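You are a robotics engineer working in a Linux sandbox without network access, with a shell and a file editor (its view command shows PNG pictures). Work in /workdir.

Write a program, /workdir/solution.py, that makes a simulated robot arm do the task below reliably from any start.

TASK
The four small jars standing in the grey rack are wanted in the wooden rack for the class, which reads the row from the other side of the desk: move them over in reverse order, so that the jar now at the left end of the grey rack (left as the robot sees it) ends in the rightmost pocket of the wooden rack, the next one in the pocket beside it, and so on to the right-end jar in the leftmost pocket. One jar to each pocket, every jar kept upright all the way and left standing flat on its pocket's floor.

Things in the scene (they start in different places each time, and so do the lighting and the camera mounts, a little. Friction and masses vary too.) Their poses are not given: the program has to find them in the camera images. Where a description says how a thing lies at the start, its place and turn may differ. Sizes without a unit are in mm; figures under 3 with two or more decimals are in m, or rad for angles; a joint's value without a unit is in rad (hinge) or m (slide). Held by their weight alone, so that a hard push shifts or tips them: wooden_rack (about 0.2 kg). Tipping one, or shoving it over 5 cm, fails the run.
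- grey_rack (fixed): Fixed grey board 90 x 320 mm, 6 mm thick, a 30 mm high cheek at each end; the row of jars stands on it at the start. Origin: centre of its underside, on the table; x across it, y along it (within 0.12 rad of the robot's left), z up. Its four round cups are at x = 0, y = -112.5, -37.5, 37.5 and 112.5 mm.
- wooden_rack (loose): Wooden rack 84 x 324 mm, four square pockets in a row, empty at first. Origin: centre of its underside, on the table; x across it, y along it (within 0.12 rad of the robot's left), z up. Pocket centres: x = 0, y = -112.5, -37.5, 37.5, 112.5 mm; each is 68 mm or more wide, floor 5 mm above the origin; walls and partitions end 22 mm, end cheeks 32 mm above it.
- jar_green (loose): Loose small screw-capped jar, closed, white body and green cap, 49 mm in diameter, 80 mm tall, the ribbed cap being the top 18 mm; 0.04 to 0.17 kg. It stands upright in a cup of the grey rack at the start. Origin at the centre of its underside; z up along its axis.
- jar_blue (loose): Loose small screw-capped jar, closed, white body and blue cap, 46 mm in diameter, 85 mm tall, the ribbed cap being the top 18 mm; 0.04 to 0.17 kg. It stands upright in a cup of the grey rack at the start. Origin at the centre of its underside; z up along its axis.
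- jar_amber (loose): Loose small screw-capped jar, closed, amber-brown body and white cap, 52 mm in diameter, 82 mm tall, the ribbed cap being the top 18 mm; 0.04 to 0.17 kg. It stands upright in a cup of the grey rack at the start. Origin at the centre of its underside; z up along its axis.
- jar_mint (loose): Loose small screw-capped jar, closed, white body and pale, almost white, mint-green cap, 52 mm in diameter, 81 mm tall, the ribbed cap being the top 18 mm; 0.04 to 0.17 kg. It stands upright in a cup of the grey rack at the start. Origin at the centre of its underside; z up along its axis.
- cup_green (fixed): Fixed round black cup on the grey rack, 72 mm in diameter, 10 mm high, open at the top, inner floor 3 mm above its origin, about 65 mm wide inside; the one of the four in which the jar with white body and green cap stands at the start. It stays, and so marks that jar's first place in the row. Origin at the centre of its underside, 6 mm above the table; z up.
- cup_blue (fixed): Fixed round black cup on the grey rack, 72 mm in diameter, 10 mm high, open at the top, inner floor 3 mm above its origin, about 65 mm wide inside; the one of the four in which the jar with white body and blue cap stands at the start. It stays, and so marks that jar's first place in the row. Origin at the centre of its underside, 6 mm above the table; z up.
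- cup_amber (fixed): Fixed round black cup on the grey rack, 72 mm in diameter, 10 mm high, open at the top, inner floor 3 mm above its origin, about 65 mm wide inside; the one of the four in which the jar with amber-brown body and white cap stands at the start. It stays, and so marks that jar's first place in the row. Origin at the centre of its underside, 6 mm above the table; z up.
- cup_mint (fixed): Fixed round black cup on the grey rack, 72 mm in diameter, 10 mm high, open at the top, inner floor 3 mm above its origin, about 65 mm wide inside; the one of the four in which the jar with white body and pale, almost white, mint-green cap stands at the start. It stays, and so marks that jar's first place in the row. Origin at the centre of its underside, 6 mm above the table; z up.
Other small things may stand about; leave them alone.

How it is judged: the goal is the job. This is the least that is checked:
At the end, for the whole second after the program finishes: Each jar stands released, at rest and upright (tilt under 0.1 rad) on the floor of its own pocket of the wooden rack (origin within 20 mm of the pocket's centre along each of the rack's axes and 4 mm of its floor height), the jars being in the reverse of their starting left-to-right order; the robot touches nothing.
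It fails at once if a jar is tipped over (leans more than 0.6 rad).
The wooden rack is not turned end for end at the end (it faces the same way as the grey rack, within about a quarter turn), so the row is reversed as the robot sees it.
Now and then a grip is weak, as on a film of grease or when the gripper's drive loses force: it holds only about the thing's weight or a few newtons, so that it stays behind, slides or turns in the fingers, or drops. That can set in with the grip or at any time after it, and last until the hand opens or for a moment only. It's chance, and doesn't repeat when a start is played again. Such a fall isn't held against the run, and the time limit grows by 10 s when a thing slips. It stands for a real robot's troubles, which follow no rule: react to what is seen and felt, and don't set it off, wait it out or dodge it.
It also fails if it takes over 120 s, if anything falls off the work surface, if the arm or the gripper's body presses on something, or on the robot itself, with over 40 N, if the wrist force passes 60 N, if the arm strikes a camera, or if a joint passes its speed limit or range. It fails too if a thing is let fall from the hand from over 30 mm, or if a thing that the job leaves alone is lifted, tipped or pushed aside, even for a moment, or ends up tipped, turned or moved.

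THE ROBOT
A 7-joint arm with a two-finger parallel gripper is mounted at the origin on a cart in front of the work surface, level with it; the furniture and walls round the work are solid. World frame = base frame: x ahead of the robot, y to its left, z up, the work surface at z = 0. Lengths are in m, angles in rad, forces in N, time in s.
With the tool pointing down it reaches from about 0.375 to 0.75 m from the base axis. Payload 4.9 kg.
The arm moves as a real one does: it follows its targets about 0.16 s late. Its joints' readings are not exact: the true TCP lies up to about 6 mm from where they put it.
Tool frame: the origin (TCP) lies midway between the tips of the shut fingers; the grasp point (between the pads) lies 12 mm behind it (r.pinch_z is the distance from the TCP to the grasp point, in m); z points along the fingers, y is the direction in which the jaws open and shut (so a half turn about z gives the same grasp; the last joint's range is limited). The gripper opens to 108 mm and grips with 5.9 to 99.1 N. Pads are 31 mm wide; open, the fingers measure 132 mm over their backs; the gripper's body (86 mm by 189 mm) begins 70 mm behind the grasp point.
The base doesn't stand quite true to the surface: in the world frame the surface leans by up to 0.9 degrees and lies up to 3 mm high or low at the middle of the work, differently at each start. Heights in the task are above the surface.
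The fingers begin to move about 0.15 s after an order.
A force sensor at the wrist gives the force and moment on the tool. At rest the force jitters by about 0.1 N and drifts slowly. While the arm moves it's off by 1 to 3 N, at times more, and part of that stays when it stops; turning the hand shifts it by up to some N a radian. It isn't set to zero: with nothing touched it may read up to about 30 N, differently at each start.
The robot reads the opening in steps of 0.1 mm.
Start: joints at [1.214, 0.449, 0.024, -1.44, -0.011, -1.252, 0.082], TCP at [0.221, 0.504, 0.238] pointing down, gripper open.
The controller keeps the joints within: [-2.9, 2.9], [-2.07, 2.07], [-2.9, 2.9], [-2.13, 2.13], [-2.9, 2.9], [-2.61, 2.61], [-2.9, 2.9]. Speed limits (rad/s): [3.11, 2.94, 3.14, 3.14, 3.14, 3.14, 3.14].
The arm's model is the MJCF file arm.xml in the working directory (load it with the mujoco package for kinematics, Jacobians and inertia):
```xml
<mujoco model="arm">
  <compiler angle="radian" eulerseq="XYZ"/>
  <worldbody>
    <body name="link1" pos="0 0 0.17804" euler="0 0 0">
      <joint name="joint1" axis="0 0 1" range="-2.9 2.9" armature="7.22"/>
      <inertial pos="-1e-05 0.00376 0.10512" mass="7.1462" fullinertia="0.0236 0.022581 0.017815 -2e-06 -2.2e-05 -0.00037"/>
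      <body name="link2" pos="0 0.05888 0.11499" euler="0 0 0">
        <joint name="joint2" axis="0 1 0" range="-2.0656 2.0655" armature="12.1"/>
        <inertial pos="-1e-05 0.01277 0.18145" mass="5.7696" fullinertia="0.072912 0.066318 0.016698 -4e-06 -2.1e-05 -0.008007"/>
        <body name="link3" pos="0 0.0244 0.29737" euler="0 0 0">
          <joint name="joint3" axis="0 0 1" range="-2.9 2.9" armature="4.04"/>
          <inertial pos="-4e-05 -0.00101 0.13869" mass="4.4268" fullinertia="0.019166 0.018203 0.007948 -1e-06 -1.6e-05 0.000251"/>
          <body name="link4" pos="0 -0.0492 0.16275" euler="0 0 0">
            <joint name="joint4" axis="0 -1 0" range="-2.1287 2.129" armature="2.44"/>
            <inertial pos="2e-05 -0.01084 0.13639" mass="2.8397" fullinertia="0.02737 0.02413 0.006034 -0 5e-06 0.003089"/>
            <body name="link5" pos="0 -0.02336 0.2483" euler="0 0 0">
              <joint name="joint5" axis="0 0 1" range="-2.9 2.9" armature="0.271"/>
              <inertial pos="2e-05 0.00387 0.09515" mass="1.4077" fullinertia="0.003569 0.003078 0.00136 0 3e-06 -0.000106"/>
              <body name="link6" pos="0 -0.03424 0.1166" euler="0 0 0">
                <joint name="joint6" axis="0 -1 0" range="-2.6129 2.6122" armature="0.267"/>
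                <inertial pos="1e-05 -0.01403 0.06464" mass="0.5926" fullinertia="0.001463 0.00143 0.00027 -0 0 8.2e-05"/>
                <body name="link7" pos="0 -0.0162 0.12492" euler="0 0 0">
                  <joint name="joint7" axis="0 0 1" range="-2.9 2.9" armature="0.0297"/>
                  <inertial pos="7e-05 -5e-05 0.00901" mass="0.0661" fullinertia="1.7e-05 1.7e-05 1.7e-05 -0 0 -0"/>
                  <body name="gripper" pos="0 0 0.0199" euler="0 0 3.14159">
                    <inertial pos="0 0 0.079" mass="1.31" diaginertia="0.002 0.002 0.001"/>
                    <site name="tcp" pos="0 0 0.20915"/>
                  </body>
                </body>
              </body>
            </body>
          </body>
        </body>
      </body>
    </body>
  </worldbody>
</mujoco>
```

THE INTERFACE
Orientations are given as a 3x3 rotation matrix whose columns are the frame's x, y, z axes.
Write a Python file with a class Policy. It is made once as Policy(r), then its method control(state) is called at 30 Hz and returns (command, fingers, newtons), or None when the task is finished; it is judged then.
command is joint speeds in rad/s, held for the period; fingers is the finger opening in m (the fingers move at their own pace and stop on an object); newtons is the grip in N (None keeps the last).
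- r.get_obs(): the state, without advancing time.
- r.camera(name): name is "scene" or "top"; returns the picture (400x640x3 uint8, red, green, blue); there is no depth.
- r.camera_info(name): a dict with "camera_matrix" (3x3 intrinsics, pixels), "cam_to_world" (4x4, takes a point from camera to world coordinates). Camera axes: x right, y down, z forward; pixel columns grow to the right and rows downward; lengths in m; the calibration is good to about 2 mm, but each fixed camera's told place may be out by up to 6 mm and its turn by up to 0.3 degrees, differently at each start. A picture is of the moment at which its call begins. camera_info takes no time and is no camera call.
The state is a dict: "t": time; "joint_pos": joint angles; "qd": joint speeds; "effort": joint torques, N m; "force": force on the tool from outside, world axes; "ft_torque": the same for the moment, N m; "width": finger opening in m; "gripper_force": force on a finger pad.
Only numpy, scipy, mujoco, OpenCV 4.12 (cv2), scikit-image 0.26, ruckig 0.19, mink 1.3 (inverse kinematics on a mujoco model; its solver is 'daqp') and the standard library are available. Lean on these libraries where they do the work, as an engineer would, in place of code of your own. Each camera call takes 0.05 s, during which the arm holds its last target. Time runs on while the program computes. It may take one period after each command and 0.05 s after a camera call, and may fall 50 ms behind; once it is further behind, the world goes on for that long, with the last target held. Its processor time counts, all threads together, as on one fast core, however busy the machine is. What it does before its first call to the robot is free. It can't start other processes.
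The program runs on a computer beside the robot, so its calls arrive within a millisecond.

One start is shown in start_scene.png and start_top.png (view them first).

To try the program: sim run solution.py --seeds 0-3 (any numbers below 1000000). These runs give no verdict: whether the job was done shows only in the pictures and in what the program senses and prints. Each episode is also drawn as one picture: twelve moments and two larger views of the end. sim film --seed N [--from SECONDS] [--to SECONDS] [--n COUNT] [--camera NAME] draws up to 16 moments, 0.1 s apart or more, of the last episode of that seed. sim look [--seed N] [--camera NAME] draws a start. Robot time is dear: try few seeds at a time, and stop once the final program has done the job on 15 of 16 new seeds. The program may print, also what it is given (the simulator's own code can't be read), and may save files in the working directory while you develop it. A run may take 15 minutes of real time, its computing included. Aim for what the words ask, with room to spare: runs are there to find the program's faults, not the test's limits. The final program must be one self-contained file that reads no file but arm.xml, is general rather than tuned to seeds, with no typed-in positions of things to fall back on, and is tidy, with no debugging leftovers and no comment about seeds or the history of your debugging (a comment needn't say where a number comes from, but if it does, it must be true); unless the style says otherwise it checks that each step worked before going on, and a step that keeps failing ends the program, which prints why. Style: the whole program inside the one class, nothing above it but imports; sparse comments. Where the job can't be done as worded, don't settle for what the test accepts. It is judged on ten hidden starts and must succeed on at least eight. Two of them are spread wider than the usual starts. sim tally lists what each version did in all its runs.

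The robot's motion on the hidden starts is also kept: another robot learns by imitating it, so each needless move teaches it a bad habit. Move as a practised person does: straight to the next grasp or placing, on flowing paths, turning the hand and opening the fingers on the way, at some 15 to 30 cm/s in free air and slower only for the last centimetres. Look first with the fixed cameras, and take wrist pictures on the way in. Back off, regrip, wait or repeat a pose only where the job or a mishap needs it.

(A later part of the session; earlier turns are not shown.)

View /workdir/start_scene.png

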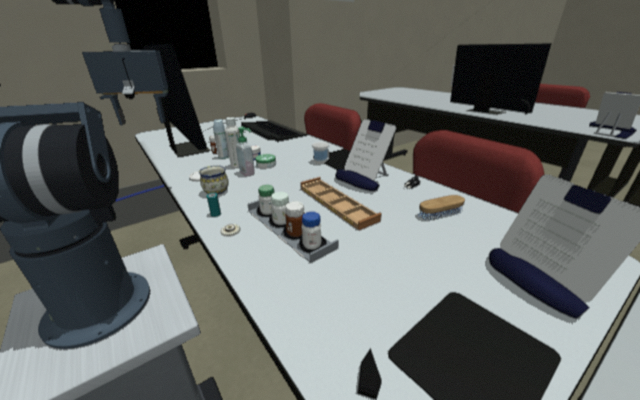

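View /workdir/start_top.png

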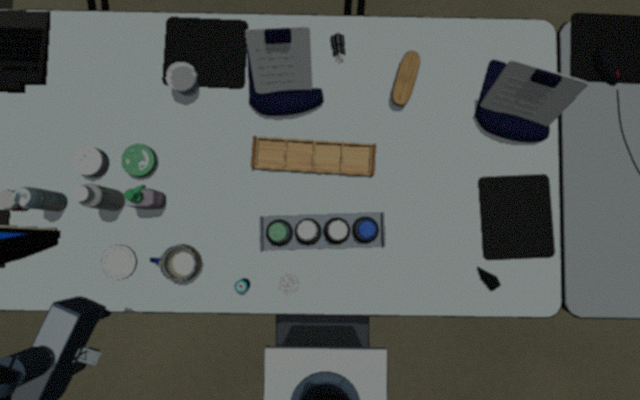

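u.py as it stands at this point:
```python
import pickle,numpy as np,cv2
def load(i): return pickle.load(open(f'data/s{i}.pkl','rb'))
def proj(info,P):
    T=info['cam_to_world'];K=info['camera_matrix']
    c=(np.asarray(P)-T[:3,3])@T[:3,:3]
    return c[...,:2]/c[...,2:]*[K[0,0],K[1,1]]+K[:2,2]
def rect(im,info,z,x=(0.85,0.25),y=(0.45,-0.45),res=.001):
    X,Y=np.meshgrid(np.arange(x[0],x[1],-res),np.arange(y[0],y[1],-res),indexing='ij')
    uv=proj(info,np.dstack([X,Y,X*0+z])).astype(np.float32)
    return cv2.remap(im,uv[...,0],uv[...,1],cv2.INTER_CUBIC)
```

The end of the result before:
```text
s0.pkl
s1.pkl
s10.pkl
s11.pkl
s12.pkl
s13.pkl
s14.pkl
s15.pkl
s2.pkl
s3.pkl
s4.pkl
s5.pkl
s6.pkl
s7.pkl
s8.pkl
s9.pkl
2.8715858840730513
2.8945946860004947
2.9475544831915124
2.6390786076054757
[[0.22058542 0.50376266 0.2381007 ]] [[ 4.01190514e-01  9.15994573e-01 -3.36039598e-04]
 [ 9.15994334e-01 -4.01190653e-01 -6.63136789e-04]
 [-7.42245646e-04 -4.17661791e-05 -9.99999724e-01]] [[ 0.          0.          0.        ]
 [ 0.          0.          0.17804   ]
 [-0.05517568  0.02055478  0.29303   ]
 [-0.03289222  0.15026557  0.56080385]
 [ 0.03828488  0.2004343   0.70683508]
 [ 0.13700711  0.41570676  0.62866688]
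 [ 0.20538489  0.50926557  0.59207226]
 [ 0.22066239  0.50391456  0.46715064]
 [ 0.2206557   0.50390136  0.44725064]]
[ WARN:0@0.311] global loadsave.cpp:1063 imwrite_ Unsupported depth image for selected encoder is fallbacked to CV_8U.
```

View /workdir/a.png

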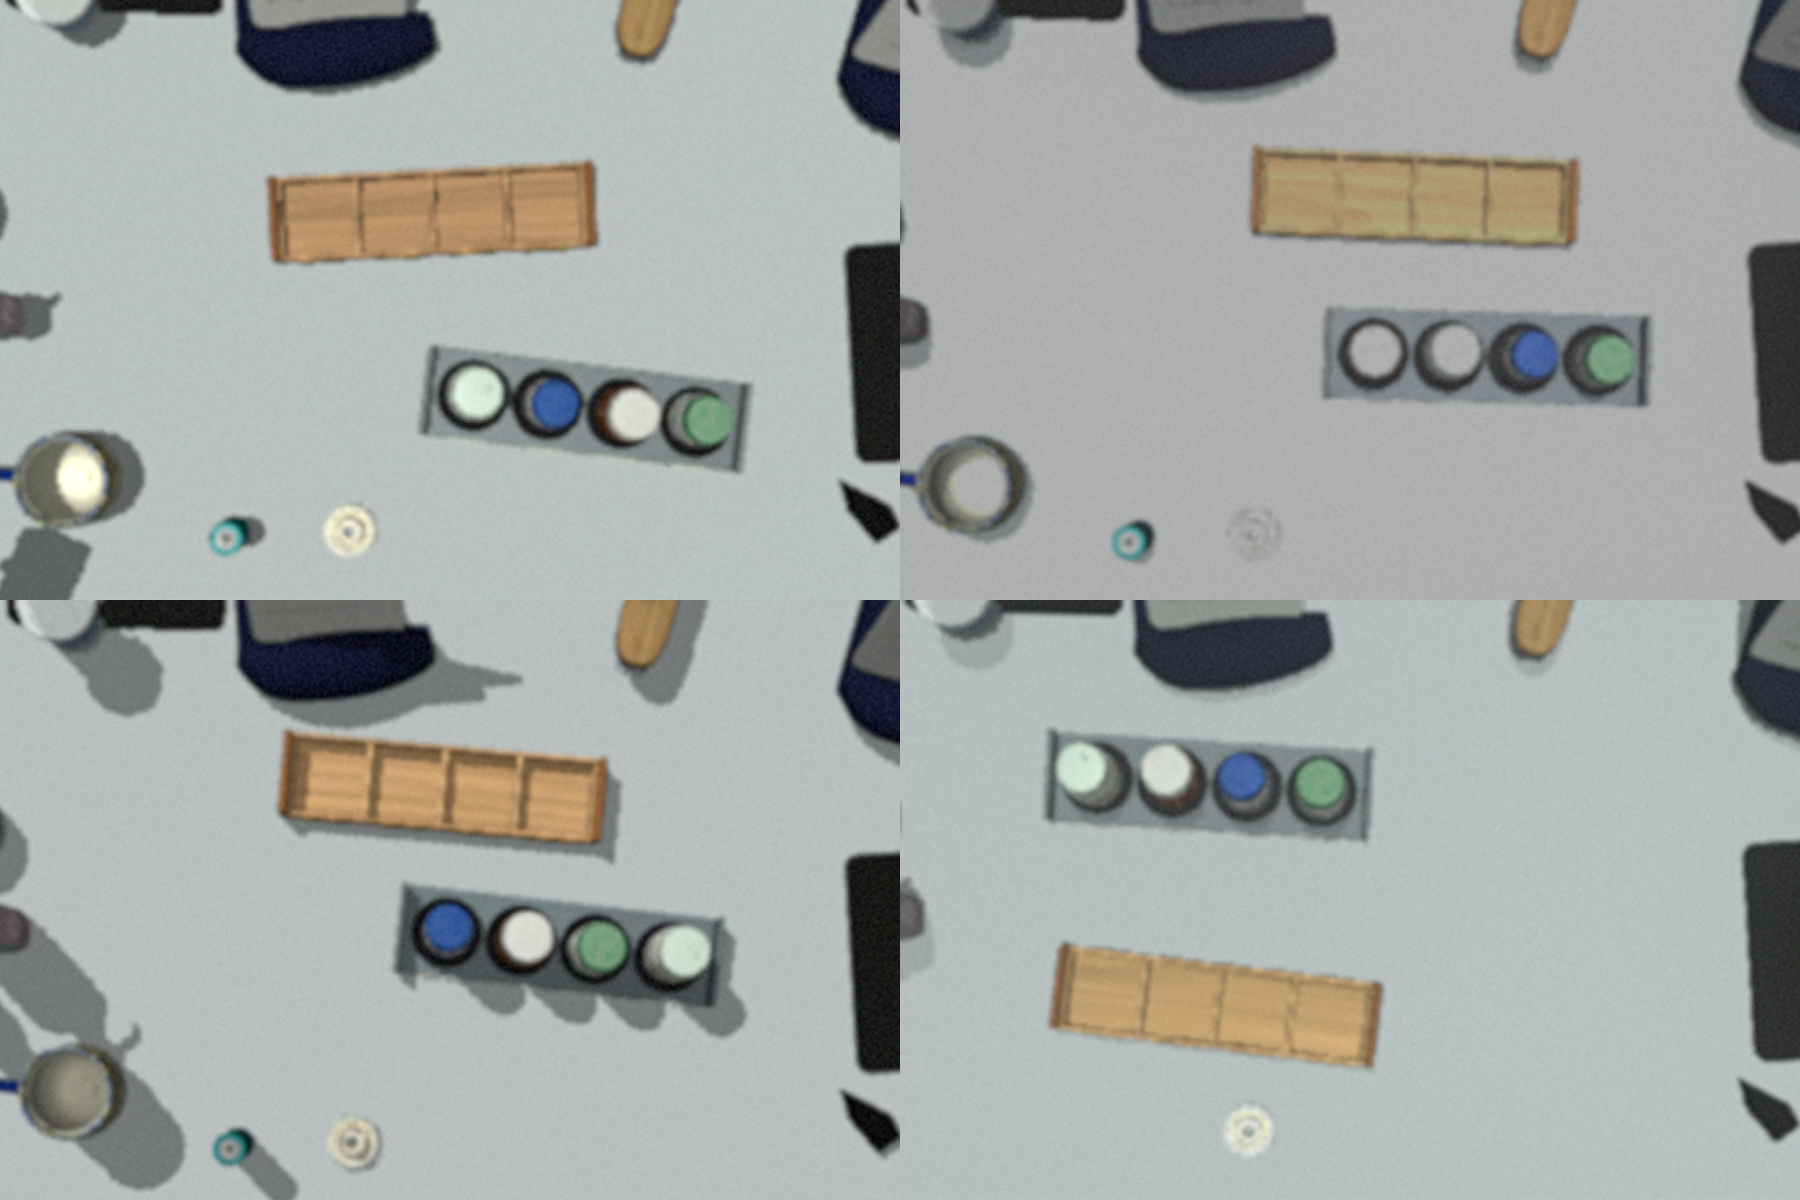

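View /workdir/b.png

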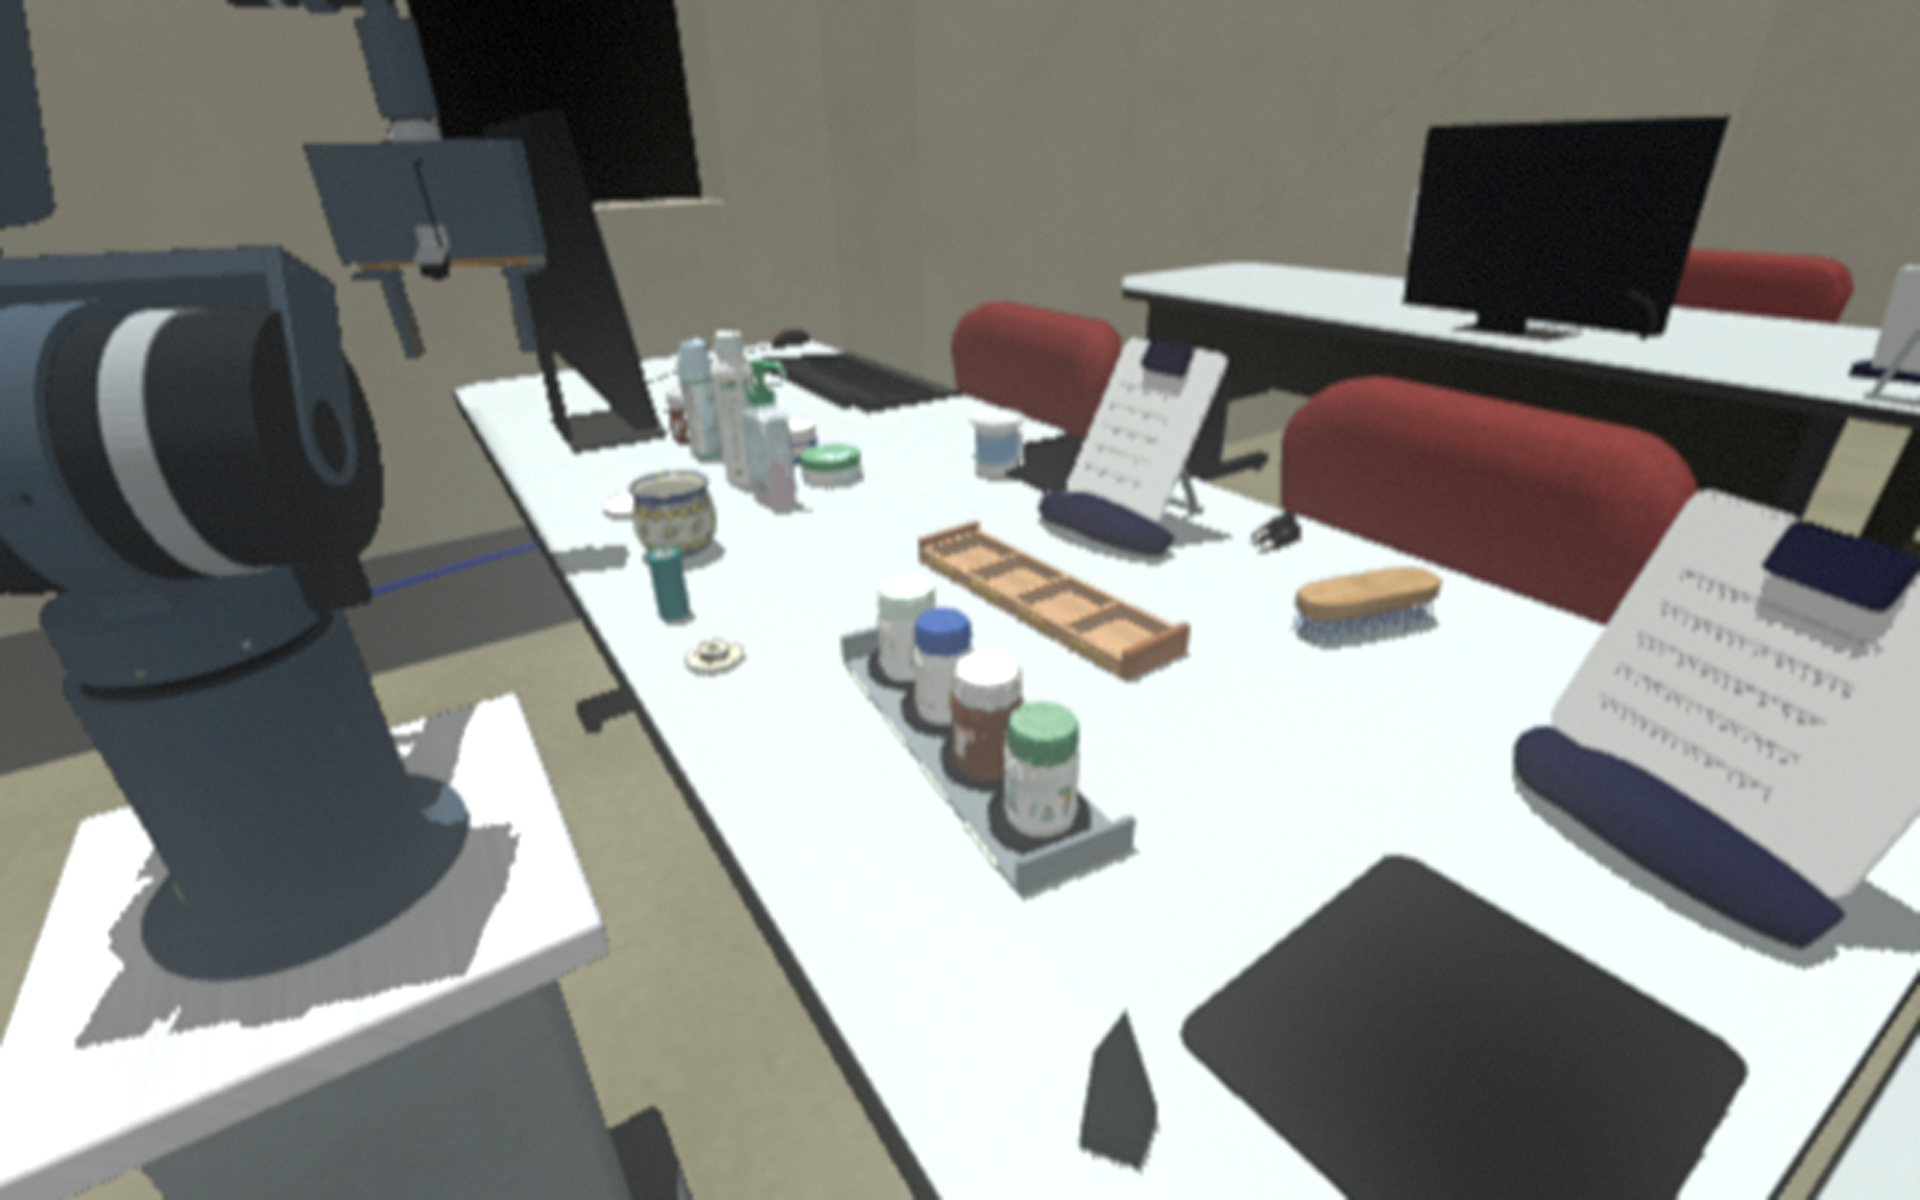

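```bash
cd /workdir; cat > solution.py <<'E'
import itertools

import cv2
import mink
import mujoco
import numpy as np
from scipy import ndimage
from scipy.optimize import least_squares, linear_sum_assignment
from scipy.spatial.transform import Rotation, Slerp


class Policy:
    DT = 1 / 30
    SLOTS = np.array([0.1125, 0.0375, -0.0375, -0.1125])
    CUP_FLOOR, POCKET_FLOOR = 0.009, 0.005
    # diameter, height, cap colour as shares of red, green and blue
    JARS = {
        "green": (0.049, 0.080, (0.28, 0.42, 0.30)),
        "blue": (0.046, 0.085, (0.16, 0.27, 0.57)),
        "amber": (0.052, 0.082, (0.338, 0.334, 0.328)),
        "mint": (0.052, 0.081, (0.323, 0.350, 0.327)),
    }
    CELL = 0.002
    SPEED, ACCEL = 0.28, 0.9
    OPEN, GRIP = 0.085, 20.0
    HOLD = 0.038  # fingertips above the jar's underside

    class Failure(Exception):
        pass

    def __init__(self, r):
        self.r = r
        self.model = mujoco.MjModel.from_xml_path("arm.xml")
        self.sensed = mink.Configuration(self.model)
        self.ordered = mink.Configuration(self.model)
        self.tool = mink.FrameTask("tcp", "site", 1.0, 0.5)
        self.posture = mink.PostureTask(self.model, [0, 0, 0.01, 0, 0.002, 0, 0])
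        self.limits = [mink.ConfigurationLimit(self.model, min_distance_from_limits=0.04)]
        self.info = {name: r.camera_info(name) for name in ("top", "scene")}
        self.grid = np.stack(np.meshgrid(np.arange(0.25, 0.85, self.CELL),
                                         np.arange(-0.55, 0.55, self.CELL), indexing="ij"), -1)
        self.state = r.get_obs()
        self.ordered.update(self.state["joint_pos"])
        self.posture.set_target(self.state["joint_pos"])
        self.pos, self.rot = self.hand()
        self.fingers = self.OPEN
        self.offset = np.zeros(3)
        self.steps = self.job()

    def control(self, state):
        self.state = state
        try:
            return next(self.steps, None)
        except self.Failure as why:
            print("Stopped:", why)
            return None

    # Seeing

    def picture(self, camera="top", count=1):
        return np.mean([self.r.camera(camera) for _ in range(count)], 0, dtype=np.float32)

    def project(self, points, camera="top"):
        pose, lens = self.info[camera]["cam_to_world"], self.info[camera]["camera_matrix"]
        rays = (points - pose[:3, 3]) @ pose[:3, :3] @ lens.T
        return (rays[..., :2] / rays[..., 2:]).astype(np.float32)

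    def sample(self, image, xy, z):
        points = np.dstack([xy, np.broadcast_to(z, xy.shape[:2])])
        return cv2.remap(image, self.project(points), None, cv2.INTER_CUBIC, borderMode=cv2.BORDER_REPLICATE)

    @staticmethod
    def turn(yaw):
        return np.array([[np.cos(yaw), -np.sin(yaw)], [np.sin(yaw), np.cos(yaw)]])

    def fit_outline(self, image, pose, points, normals, z, reach):
        """Move an outline (x, y, yaw) onto the edges where the image falls off outwards."""
        pose = np.array(pose, float)
        for span in (reach, 0.004):
            along = np.arange(-span, span, 0.00025)
            at, out = pose[:2] + points @ self.turn(pose[2]).T, normals @ self.turn(pose[2]).T
            lines = self.sample(image, at[:, None] + along[:, None] * out[:, None], np.reshape(z, (-1, 1)))
            fall = -ndimage.gaussian_filter1d(lines, 4, axis=1, order=1, mode="nearest")
            gap = along[fall.argmax(1)]
            arm = points[:, 0] * normals[:, 1] - points[:, 1] * normals[:, 0]
            rows = np.vstack([np.c_[out, arm], [0, 0, 0.02]])
            fit = least_squares(lambda d: rows @ d - np.r_[gap, 0], np.zeros(3), lambda d: rows.copy(),
                                loss="soft_l1", f_scale=0.0005, ftol=1e-4)
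            pose += fit.x
        return pose, np.mean((abs(fit.fun[:-1]) < 0.002) & (fall.max(1) > 0.3))

    def find_rack(self, image):
        warmth = image[..., 0] - image[..., 2]
        share = self.sample(cv2.GaussianBlur(warmth / (image.sum(2) + 30), (0, 0), 1), self.grid, 0.022)
        mask = (share > np.median(share) + 0.07).astype(np.uint8)
        mask = cv2.morphologyEx(mask, cv2.MORPH_CLOSE, np.ones((5, 5), np.uint8))
        found = []
        for contour in cv2.findContours(mask, cv2.RETR_EXTERNAL, cv2.CHAIN_APPROX_SIMPLE)[0]:
            centre, size, angle = cv2.minAreaRect(self.grid[contour[:, 0, 1], contour[:, 0, 0]].astype(np.float32))
            yaw = np.radians((angle + 45) % 90 - 45)
            found.append((np.hypot(min(size) - 0.084, max(size) - 0.324), (*centre, yaw)))
        if not found or min(found)[0] > 0.04:
            raise self.Failure("the wooden rack is not to be seen")
        sides = [(s * 0.042, y, s, 0, 0.020) for s in (-1, 1) for y in np.linspace(-0.14, 0.14, 24)]
        ends = [(x, s * 0.162, 0, s, 0.028) for s in (-1, 1) for x in np.linspace(-0.032, 0.032, 12)]
        outline = np.array(sides + ends)
        tint = 400 * np.minimum(warmth / (image.sum(2) + 30), np.median(share[mask > 0]))
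        return self.fit_outline(tint, min(found)[1], outline[:, :2], outline[:, 2:4], outline[:, 4], 0.008)[0]

    @staticmethod
    def circle(count):
        angles = np.linspace(0, 2 * np.pi, count, endpoint=False)
        return np.c_[np.cos(angles), np.sin(angles)]

    def find_row(self, image):
        """The jars from left to right, as name: place, and the row's yaw."""
        bright = image.max(2)
        view = cv2.GaussianBlur(np.log(self.sample(bright, self.grid, 0.091).clip(0) + 20), (0, 0), 1)
        steps = [np.roll(view, -np.rint(way * 0.017 / self.CELL).astype(int), (0, 1))
                 - np.roll(view, -np.rint(way * 0.030 / self.CELL).astype(int), (0, 1)) for way in self.circle(16)]
        discs = np.sort(steps, 0)[:8].mean(0).clip(0, 0.4)
        near = ndimage.maximum_filter(discs, 5) + 0.2 * discs
        best = (0,)
        for yaw in np.arange(-0.3, 0.301, 0.02):
            shifts = np.rint(np.outer(self.SLOTS, self.turn(yaw)[:, 1]) / self.CELL).astype(int)
            score = sum(np.roll(near, -shift, (0, 1)) for shift in shifts)
            if score.max() >= best[0]:
                best = (score.max(), np.unravel_index(score.argmax(), score.shape), shifts)
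        ring, places, colours = self.circle(32), [], []
        for guess in self.grid[best[1]] + best[2] * self.CELL:
            fits = [self.fit_outline(bright, (*guess, 0), radius * ring, ring, 0.091, 0.009) for radius in (0.0225, 0.025)]
            pose, quality = max(fits, key=lambda fit: fit[1])
            if quality < 0.5:
                raise self.Failure("the row of four jars is not to be seen")
            colour = self.sample(image, (pose[:2] + 0.01 * ring)[None], 0.091).mean((0, 1))
            places.append(pose[:2])
            colours.append(colour / colour.sum())
        self.dbg = colours
        caps = np.array([jar[2] for jar in self.JARS.values()])
        which = linear_sum_assignment(((np.array(colours)[:, None] - caps) ** 2).sum(2))[1]
        along = self.SLOTS @ np.array(places)
        row = {list(self.JARS)[k]: np.r_[place, self.CUP_FLOOR] for k, place in zip(which, places)}
        return row, np.arctan2(-along[0], along[1])

    # Moving

    def hand(self):
        self.sensed.update(self.state["joint_pos"])
        pose = self.sensed.get_transform_frame_to_world("tcp", "site")
        return pose.translation(), pose.rotation().as_matrix()

    @staticmethod
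    def down(yaw):
        """The tool pointing down, its jaws opening along the given heading."""
        c, s = np.cos(yaw), np.sin(yaw)
        return np.array([[-s, c, 0], [c, s, 0], [0, 0, -1]])

    def command(self, pos, rot):
        self.pos, self.rot = pos, rot
        self.tool.set_target(mink.SE3.from_rotation_and_translation(mink.SO3.from_matrix(rot), pos))
        speeds = mink.solve_ik(self.ordered, [self.tool, self.posture], self.DT, "daqp", 1e-4, limits=self.limits)
        speeds /= max(1, abs(speeds).max() / 2.0)
        self.ordered.integrate_inplace(speeds, self.DT)
        return speeds, self.fingers, self.GRIP

    def pause(self, seconds):
        for _ in range(round(seconds / self.DT)):
            yield self.command(self.pos, self.rot)

    def trajectory(self, waypoints, rot, rounding=0.012, last_speed=0.0):
        """Poses, one a period, along the waypoints with the corners rounded."""
        corners = np.vstack([self.pos, *waypoints])
        marks = np.r_[0, np.cumsum(np.linalg.norm(np.diff(corners, axis=0), axis=1) + 1e-9)]
        count = int(marks[-1] / 0.001) + 5
        path = np.c_[tuple(np.interp(np.linspace(0, marks[-1], count), marks, c) for c in corners.T)]
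        path = np.pad(path, ((count - 1, count - 1), (0, 0)), "reflect", reflect_type="odd")
        path = ndimage.gaussian_filter1d(path, min(rounding / 0.001, count / 5), axis=0)[count - 1:1 - count]
        ds = np.linalg.norm(np.diff(path, axis=0), axis=1) + 1e-9
        s = np.r_[0, np.cumsum(ds)]
        bend = np.linalg.norm(np.gradient(np.gradient(path, s, axis=0), s, axis=0), axis=1)
        turns = Rotation.from_matrix([self.rot, rot])
        angle = (turns[1] * turns[0].inv()).magnitude()
        speed = np.minimum(min(self.SPEED, 0.9 * s[-1] / (angle + 1e-9)), np.sqrt(self.ACCEL / (bend + 1e-9)))
        speed[0], speed[-1] = 0, last_speed
        room = 2 * self.ACCEL * s
        speed = np.sqrt(np.minimum(np.minimum.accumulate(speed ** 2 - room) + room,
                                   np.minimum.accumulate((speed ** 2 + room / 2)[::-1])[::-1] - room / 2).clip(0))
        t = np.r_[0, np.cumsum(2 * ds / (speed[1:] + speed[:-1]))]
        ticks = np.linspace(0, t[-1], int(t[-1] / self.DT) + 2)[1:]
        share = (np.interp(ticks, t, s) / max(s[-1] - 0.05, 0.7 * s[-1])).clip(0, 1)
        rots = Slerp([0, 1], turns)((share ** 2 * (3 - 2 * share)).clip(0, 1)).as_matrix()
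        return list(zip(np.c_[tuple(np.interp(ticks, t, c) for c in path.T)], rots))
E
cat > tp.py <<'E'
from u import *
import time,sys
from solution import Policy
np.set_printoptions(precision=3,suppress=True,linewidth=200)
class R:
    def __init__(s,d): s.d=d
    def camera_info(s,n): return s.d[n+'_info']
    def get_obs(s): return s.d['obs']
if not hasattr(Policy,'job'): Policy.job=lambda s:None
if __name__=='__main__':
  ims=[]
  for i in range(16):
    d=load(i);p=Policy(R(d));im=np.mean(d['top'][:2],0,dtype=np.float32)
    t=time.time();rk=p.find_rack(im);row,yaw=p.find_row(im)
    P=np.array(list(row.values()))[:,:2]
    print(i,rk,list(row),P.mean(0),round(yaw,3),round(time.time()-t,2),(((P-P.mean(0))@p.turn(yaw)-np.c_[0*p.SLOTS,p.SLOTS])*1000).round(1).ravel())
    if i<4: print(np.ravel(p.dbg))
    v=cv2.resize(im*1.4,None,fx=3,fy=3,interpolation=cv2.INTER_CUBIC).clip(0,255).astype(np.uint8)
    def dr(xy,z): cv2.polylines(v,[np.int32((p.project(np.c_[xy,np.full(len(xy),z)])*3+1)*16)],True,(255,0,0),1,cv2.LINE_AA,4)
    for q in P: dr(q+.025*p.circle(20),.091)
    dr(rk[:2]+np.array([[1,1],[1,-1],[-1,-1],[-1,1]])*[.042,.162]@p.turn(rk[2]).T,.025)
    c=(p.project(np.r_[(P.mean(0)+rk[:2])/2,0])*3).astype(int); ims.append(v[c[1]-190:c[1]+190,c[0]-360:c[0]+360])
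  cv2.imwrite('a.png',np.vstack([np.hstack(ims[i:i+2]) for i in (0,6,10)])[...,::-1])
E
python tp.py
```

View /workdir/a.png

```text
0 [0.638 0.018 0.048] ['mint', 'blue', 'amber', 'green'] [ 0.443 -0.134] -0.121 0.11 [ 1.2 -2.3 -1.1  3.2 -1.5 -1.8  1.4  0.8]
[0.323 0.353 0.324 0.188 0.303 0.509 0.336 0.34  0.324 0.291 0.399 0.31 ]
1 [ 0.454  0.151 -0.023] ['amber', 'mint', 'green', 'blue'] [ 0.59  -0.104] 0.091 0.08 [-1.   0.3  0.4 -4.2  2.2 -2.9 -1.6  6.7]
[0.345 0.342 0.314 0.33  0.355 0.315 0.298 0.404 0.299 0.184 0.306 0.51 ]
2 [ 0.629  0.165 -0.111] ['blue', 'mint', 'green', 'amber'] [0.465 0.053] -0.094 0.08 [-1.2  1.6  2.3 -1.  -1.   0.8 -0.1 -1.5]
[0.187 0.303 0.51  0.326 0.352 0.322 0.295 0.399 0.307 0.339 0.34  0.321]
3 [ 0.469 -0.102 -0.081] ['amber', 'blue', 'mint', 'green'] [ 0.611 -0.054] 0.037 0.08 [ 1.4  0.1 -3.4 -0.5  2.6 -1.3 -0.6  1.7]
[0.335 0.338 0.327 0.186 0.3   0.514 0.321 0.351 0.328 0.29  0.397 0.313]
4 [ 0.663  0.08  -0.083] ['green', 'blue', 'amber', 'mint'] [0.525 0.1  ] -0.111 0.08 [ 0.1  1.6  0.3 -0.2 -0.9  0.8  0.5 -2.1]
5 [ 0.534  0.06  -0.113] ['green', 'blue', 'mint', 'amber'] [ 0.659 -0.016] -0.055 0.08 [ 1.1  1.8 -1.9 -2.7  0.4  1.2  0.4 -0.3]
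6 [ 0.654 -0.064 -0.038] ['amber', 'mint', 'blue', 'green'] [ 0.494 -0.137] -0.039 0.08 [-1.6  1.3  1.9 -0.1  1.2 -2.9 -1.4  1.7]
7 [0.449 0.202 0.08 ] ['amber', 'green', 'mint', 'blue'] [0.647 0.17 ] -0.085 0.08 [-0.8 -0.6 -0.5  3.5  3.4 -1.1 -2.1 -1.8]
8 [ 0.599 -0.131 -0.03 ] ['mint', 'amber', 'blue', 'green'] [0.459 0.05 ] 0.064 0.08 [ 1.3 -0.4 -2.5  0.3  1.2 -0.1  0.1  0.2]
9 [ 0.418 -0.108  0.097] ['blue', 'mint', 'amber', 'green'] [0.543 0.105] 0.059 0.07 [ 1.7  5.2 -2.  -2.1 -1.2 -3.   1.4 -0.1]
10 [ 0.661 -0.151  0.078] ['amber', 'green', 'blue', 'mint'] [ 0.515 -0.153] -0.088 0.07 [ 0.3 -3.1  0.9 -0.8 -2.7  3.9  1.5  0. ]
11 [ 0.662  0.008 -0.086] ['blue', 'amber', 'green', 'mint'] [ 0.505 -0.106] -0.109 0.07 [ 1.4 -1.6 -0.4 -1.8 -3.4  6.2  2.4 -2.9]
Traceback (most recent call last):
  File "/workdir/tp.py", line 14, in <module>
    t=time.time();rk=p.find_rack(im);row,yaw=p.find_row(im)
                                             ~~~~~~~~~~^^^^
  File "/workdir/solution.py", line 134, in find_row
    raise self.Failure("the row of four jars is not to be seen")
solution.Policy.Failure: the row of four jars is not to be seen
```

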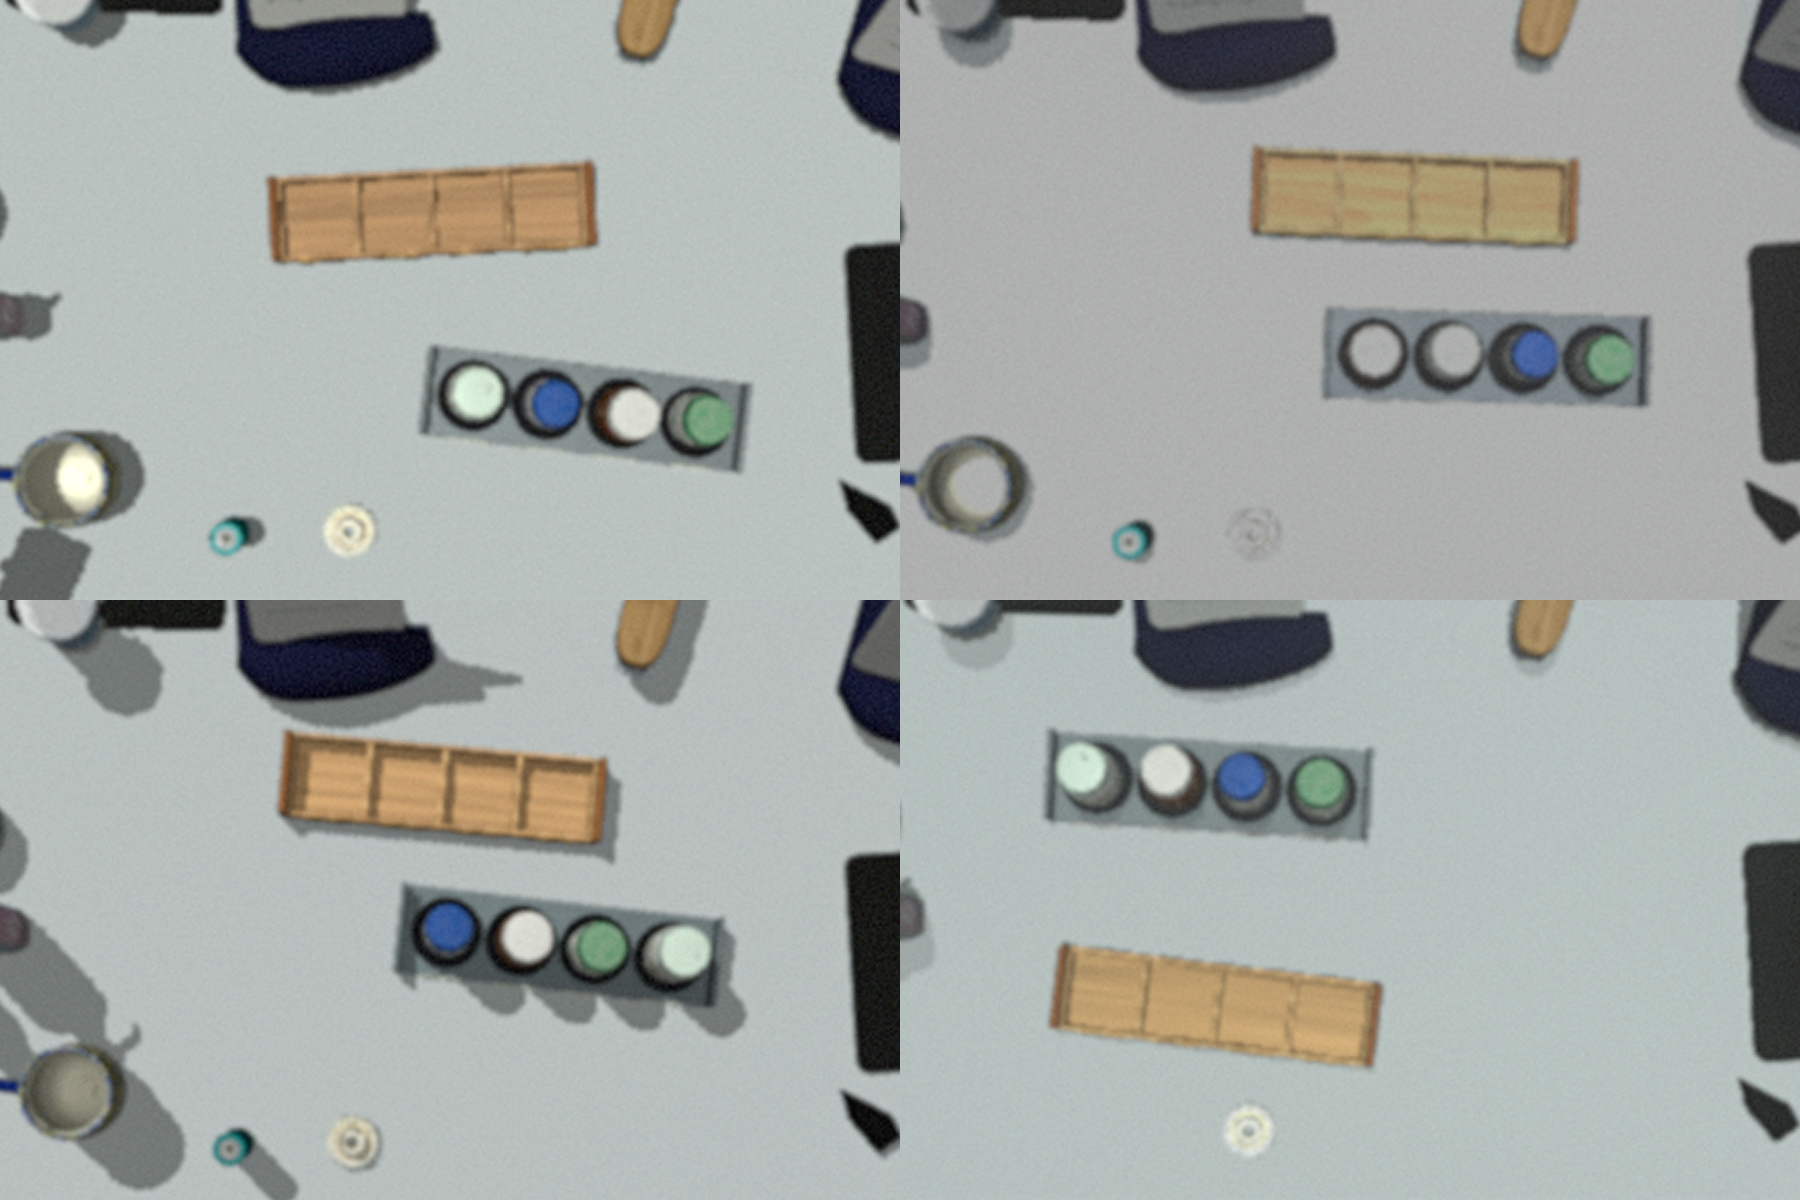

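```bash
cd /workdir; cat > t2.py <<'E'
from tp import *
for i in (0,3,6,8,11):
    d=load(i);p=Policy(R(d));im=np.mean(d['top'][:2],0,dtype=np.float32)
    row,_=p.find_row(im); o={}
    for n,q in sorted(row.items()):
        rr=np.arange(.015,.032,.00025); L=p.sample(im.max(2),q[:2]+p.circle(32)[:,None]*rr[:,None],.091)
        from scipy import ndimage
        o[n]=np.percentile(rr[ndimage.gaussian_filter1d(L,4,axis=1,order=1).argmin(1)]*1000,[10,50,90]).round(1)
    print(i,o)
d=load(12);p=Policy(R(d));im=np.mean(d['top'][:2],0,dtype=np.float32)
f=p.fit_outline
def g(*a): r=f(*a); print(a[1],r); return r[0],1
p.fit_outline=g; p.find_row(im)
cv2.imwrite('a.png',(rect(im,d['top_info'],.091)*1.4).clip(0,255).astype(np.uint8)[...,::-1])
E
python t2.py
```

View /workdir/a.png

```text
0 {'amber': array([23. , 24. , 25.2]), 'blue': array([23.1, 25. , 26. ]), 'green': array([19.9, 22.3, 25.9]), 'mint': array([23.8, 24.9, 29.3])}
3 {'amber': array([23. , 23.6, 24.7]), 'blue': array([16.5, 20.8, 25.5]), 'green': array([20.8, 21.8, 23.5]), 'mint': array([22.5, 23.3, 24.3])}
6 {'amber': array([23.3, 24.3, 24.5]), 'blue': array([18. , 21.9, 23.5]), 'green': array([21. , 22.3, 27.9]), 'mint': array([22.5, 23.1, 24.7])}
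8 {'amber': array([23.5, 24.4, 25.8]), 'blue': array([21., 22., 23.]), 'green': array([21.3, 22. , 23. ]), 'mint': array([22.8, 24. , 25.2])}
11 {'amber': array([23.3, 24.4, 25.3]), 'blue': array([21. , 22.6, 26.4]), 'green': array([23.9, 26.4, 28.2]), 'mint': array([22.8, 23.5, 25.6])}
(np.float64(0.6560000000000004), np.float64(-0.021999999999999673), 0) (array([ 0.664, -0.024,  0.   ]), np.float64(0.9375))
(np.float64(0.6560000000000004), np.float64(-0.021999999999999673), 0) (array([ 0.663, -0.024, -0.   ]), np.float64(0.78125))
(np.float64(0.6520000000000004), np.float64(-0.09599999999999967), 0) (array([ 0.658, -0.101,  0.   ]), np.float64(1.0))
(np.float64(0.6520000000000004), np.float64(-0.09599999999999967), 0) (array([ 0.658, -0.101, -0.   ]), np.float64(0.8125))
(np.float64(0.6480000000000004), np.float64(-0.17199999999999968), 0) (array([ 0.653, -0.172,  0.   ]), np.float64(0.4375))
(np.float64(0.6480000000000004), np.float64(-0.17199999999999968), 0) (array([ 0.653, -0.177, -0.   ]), np.float64(0.375))
(np.float64(0.6440000000000003), np.float64(-0.24599999999999966), 0) (array([ 0.647, -0.25 ,  0.   ]), np.float64(0.9375))
(np.float64(0.6440000000000003), np.float64(-0.24599999999999966), 0) (array([ 0.646, -0.252, -0.   ]), np.float64(0.53125))
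```

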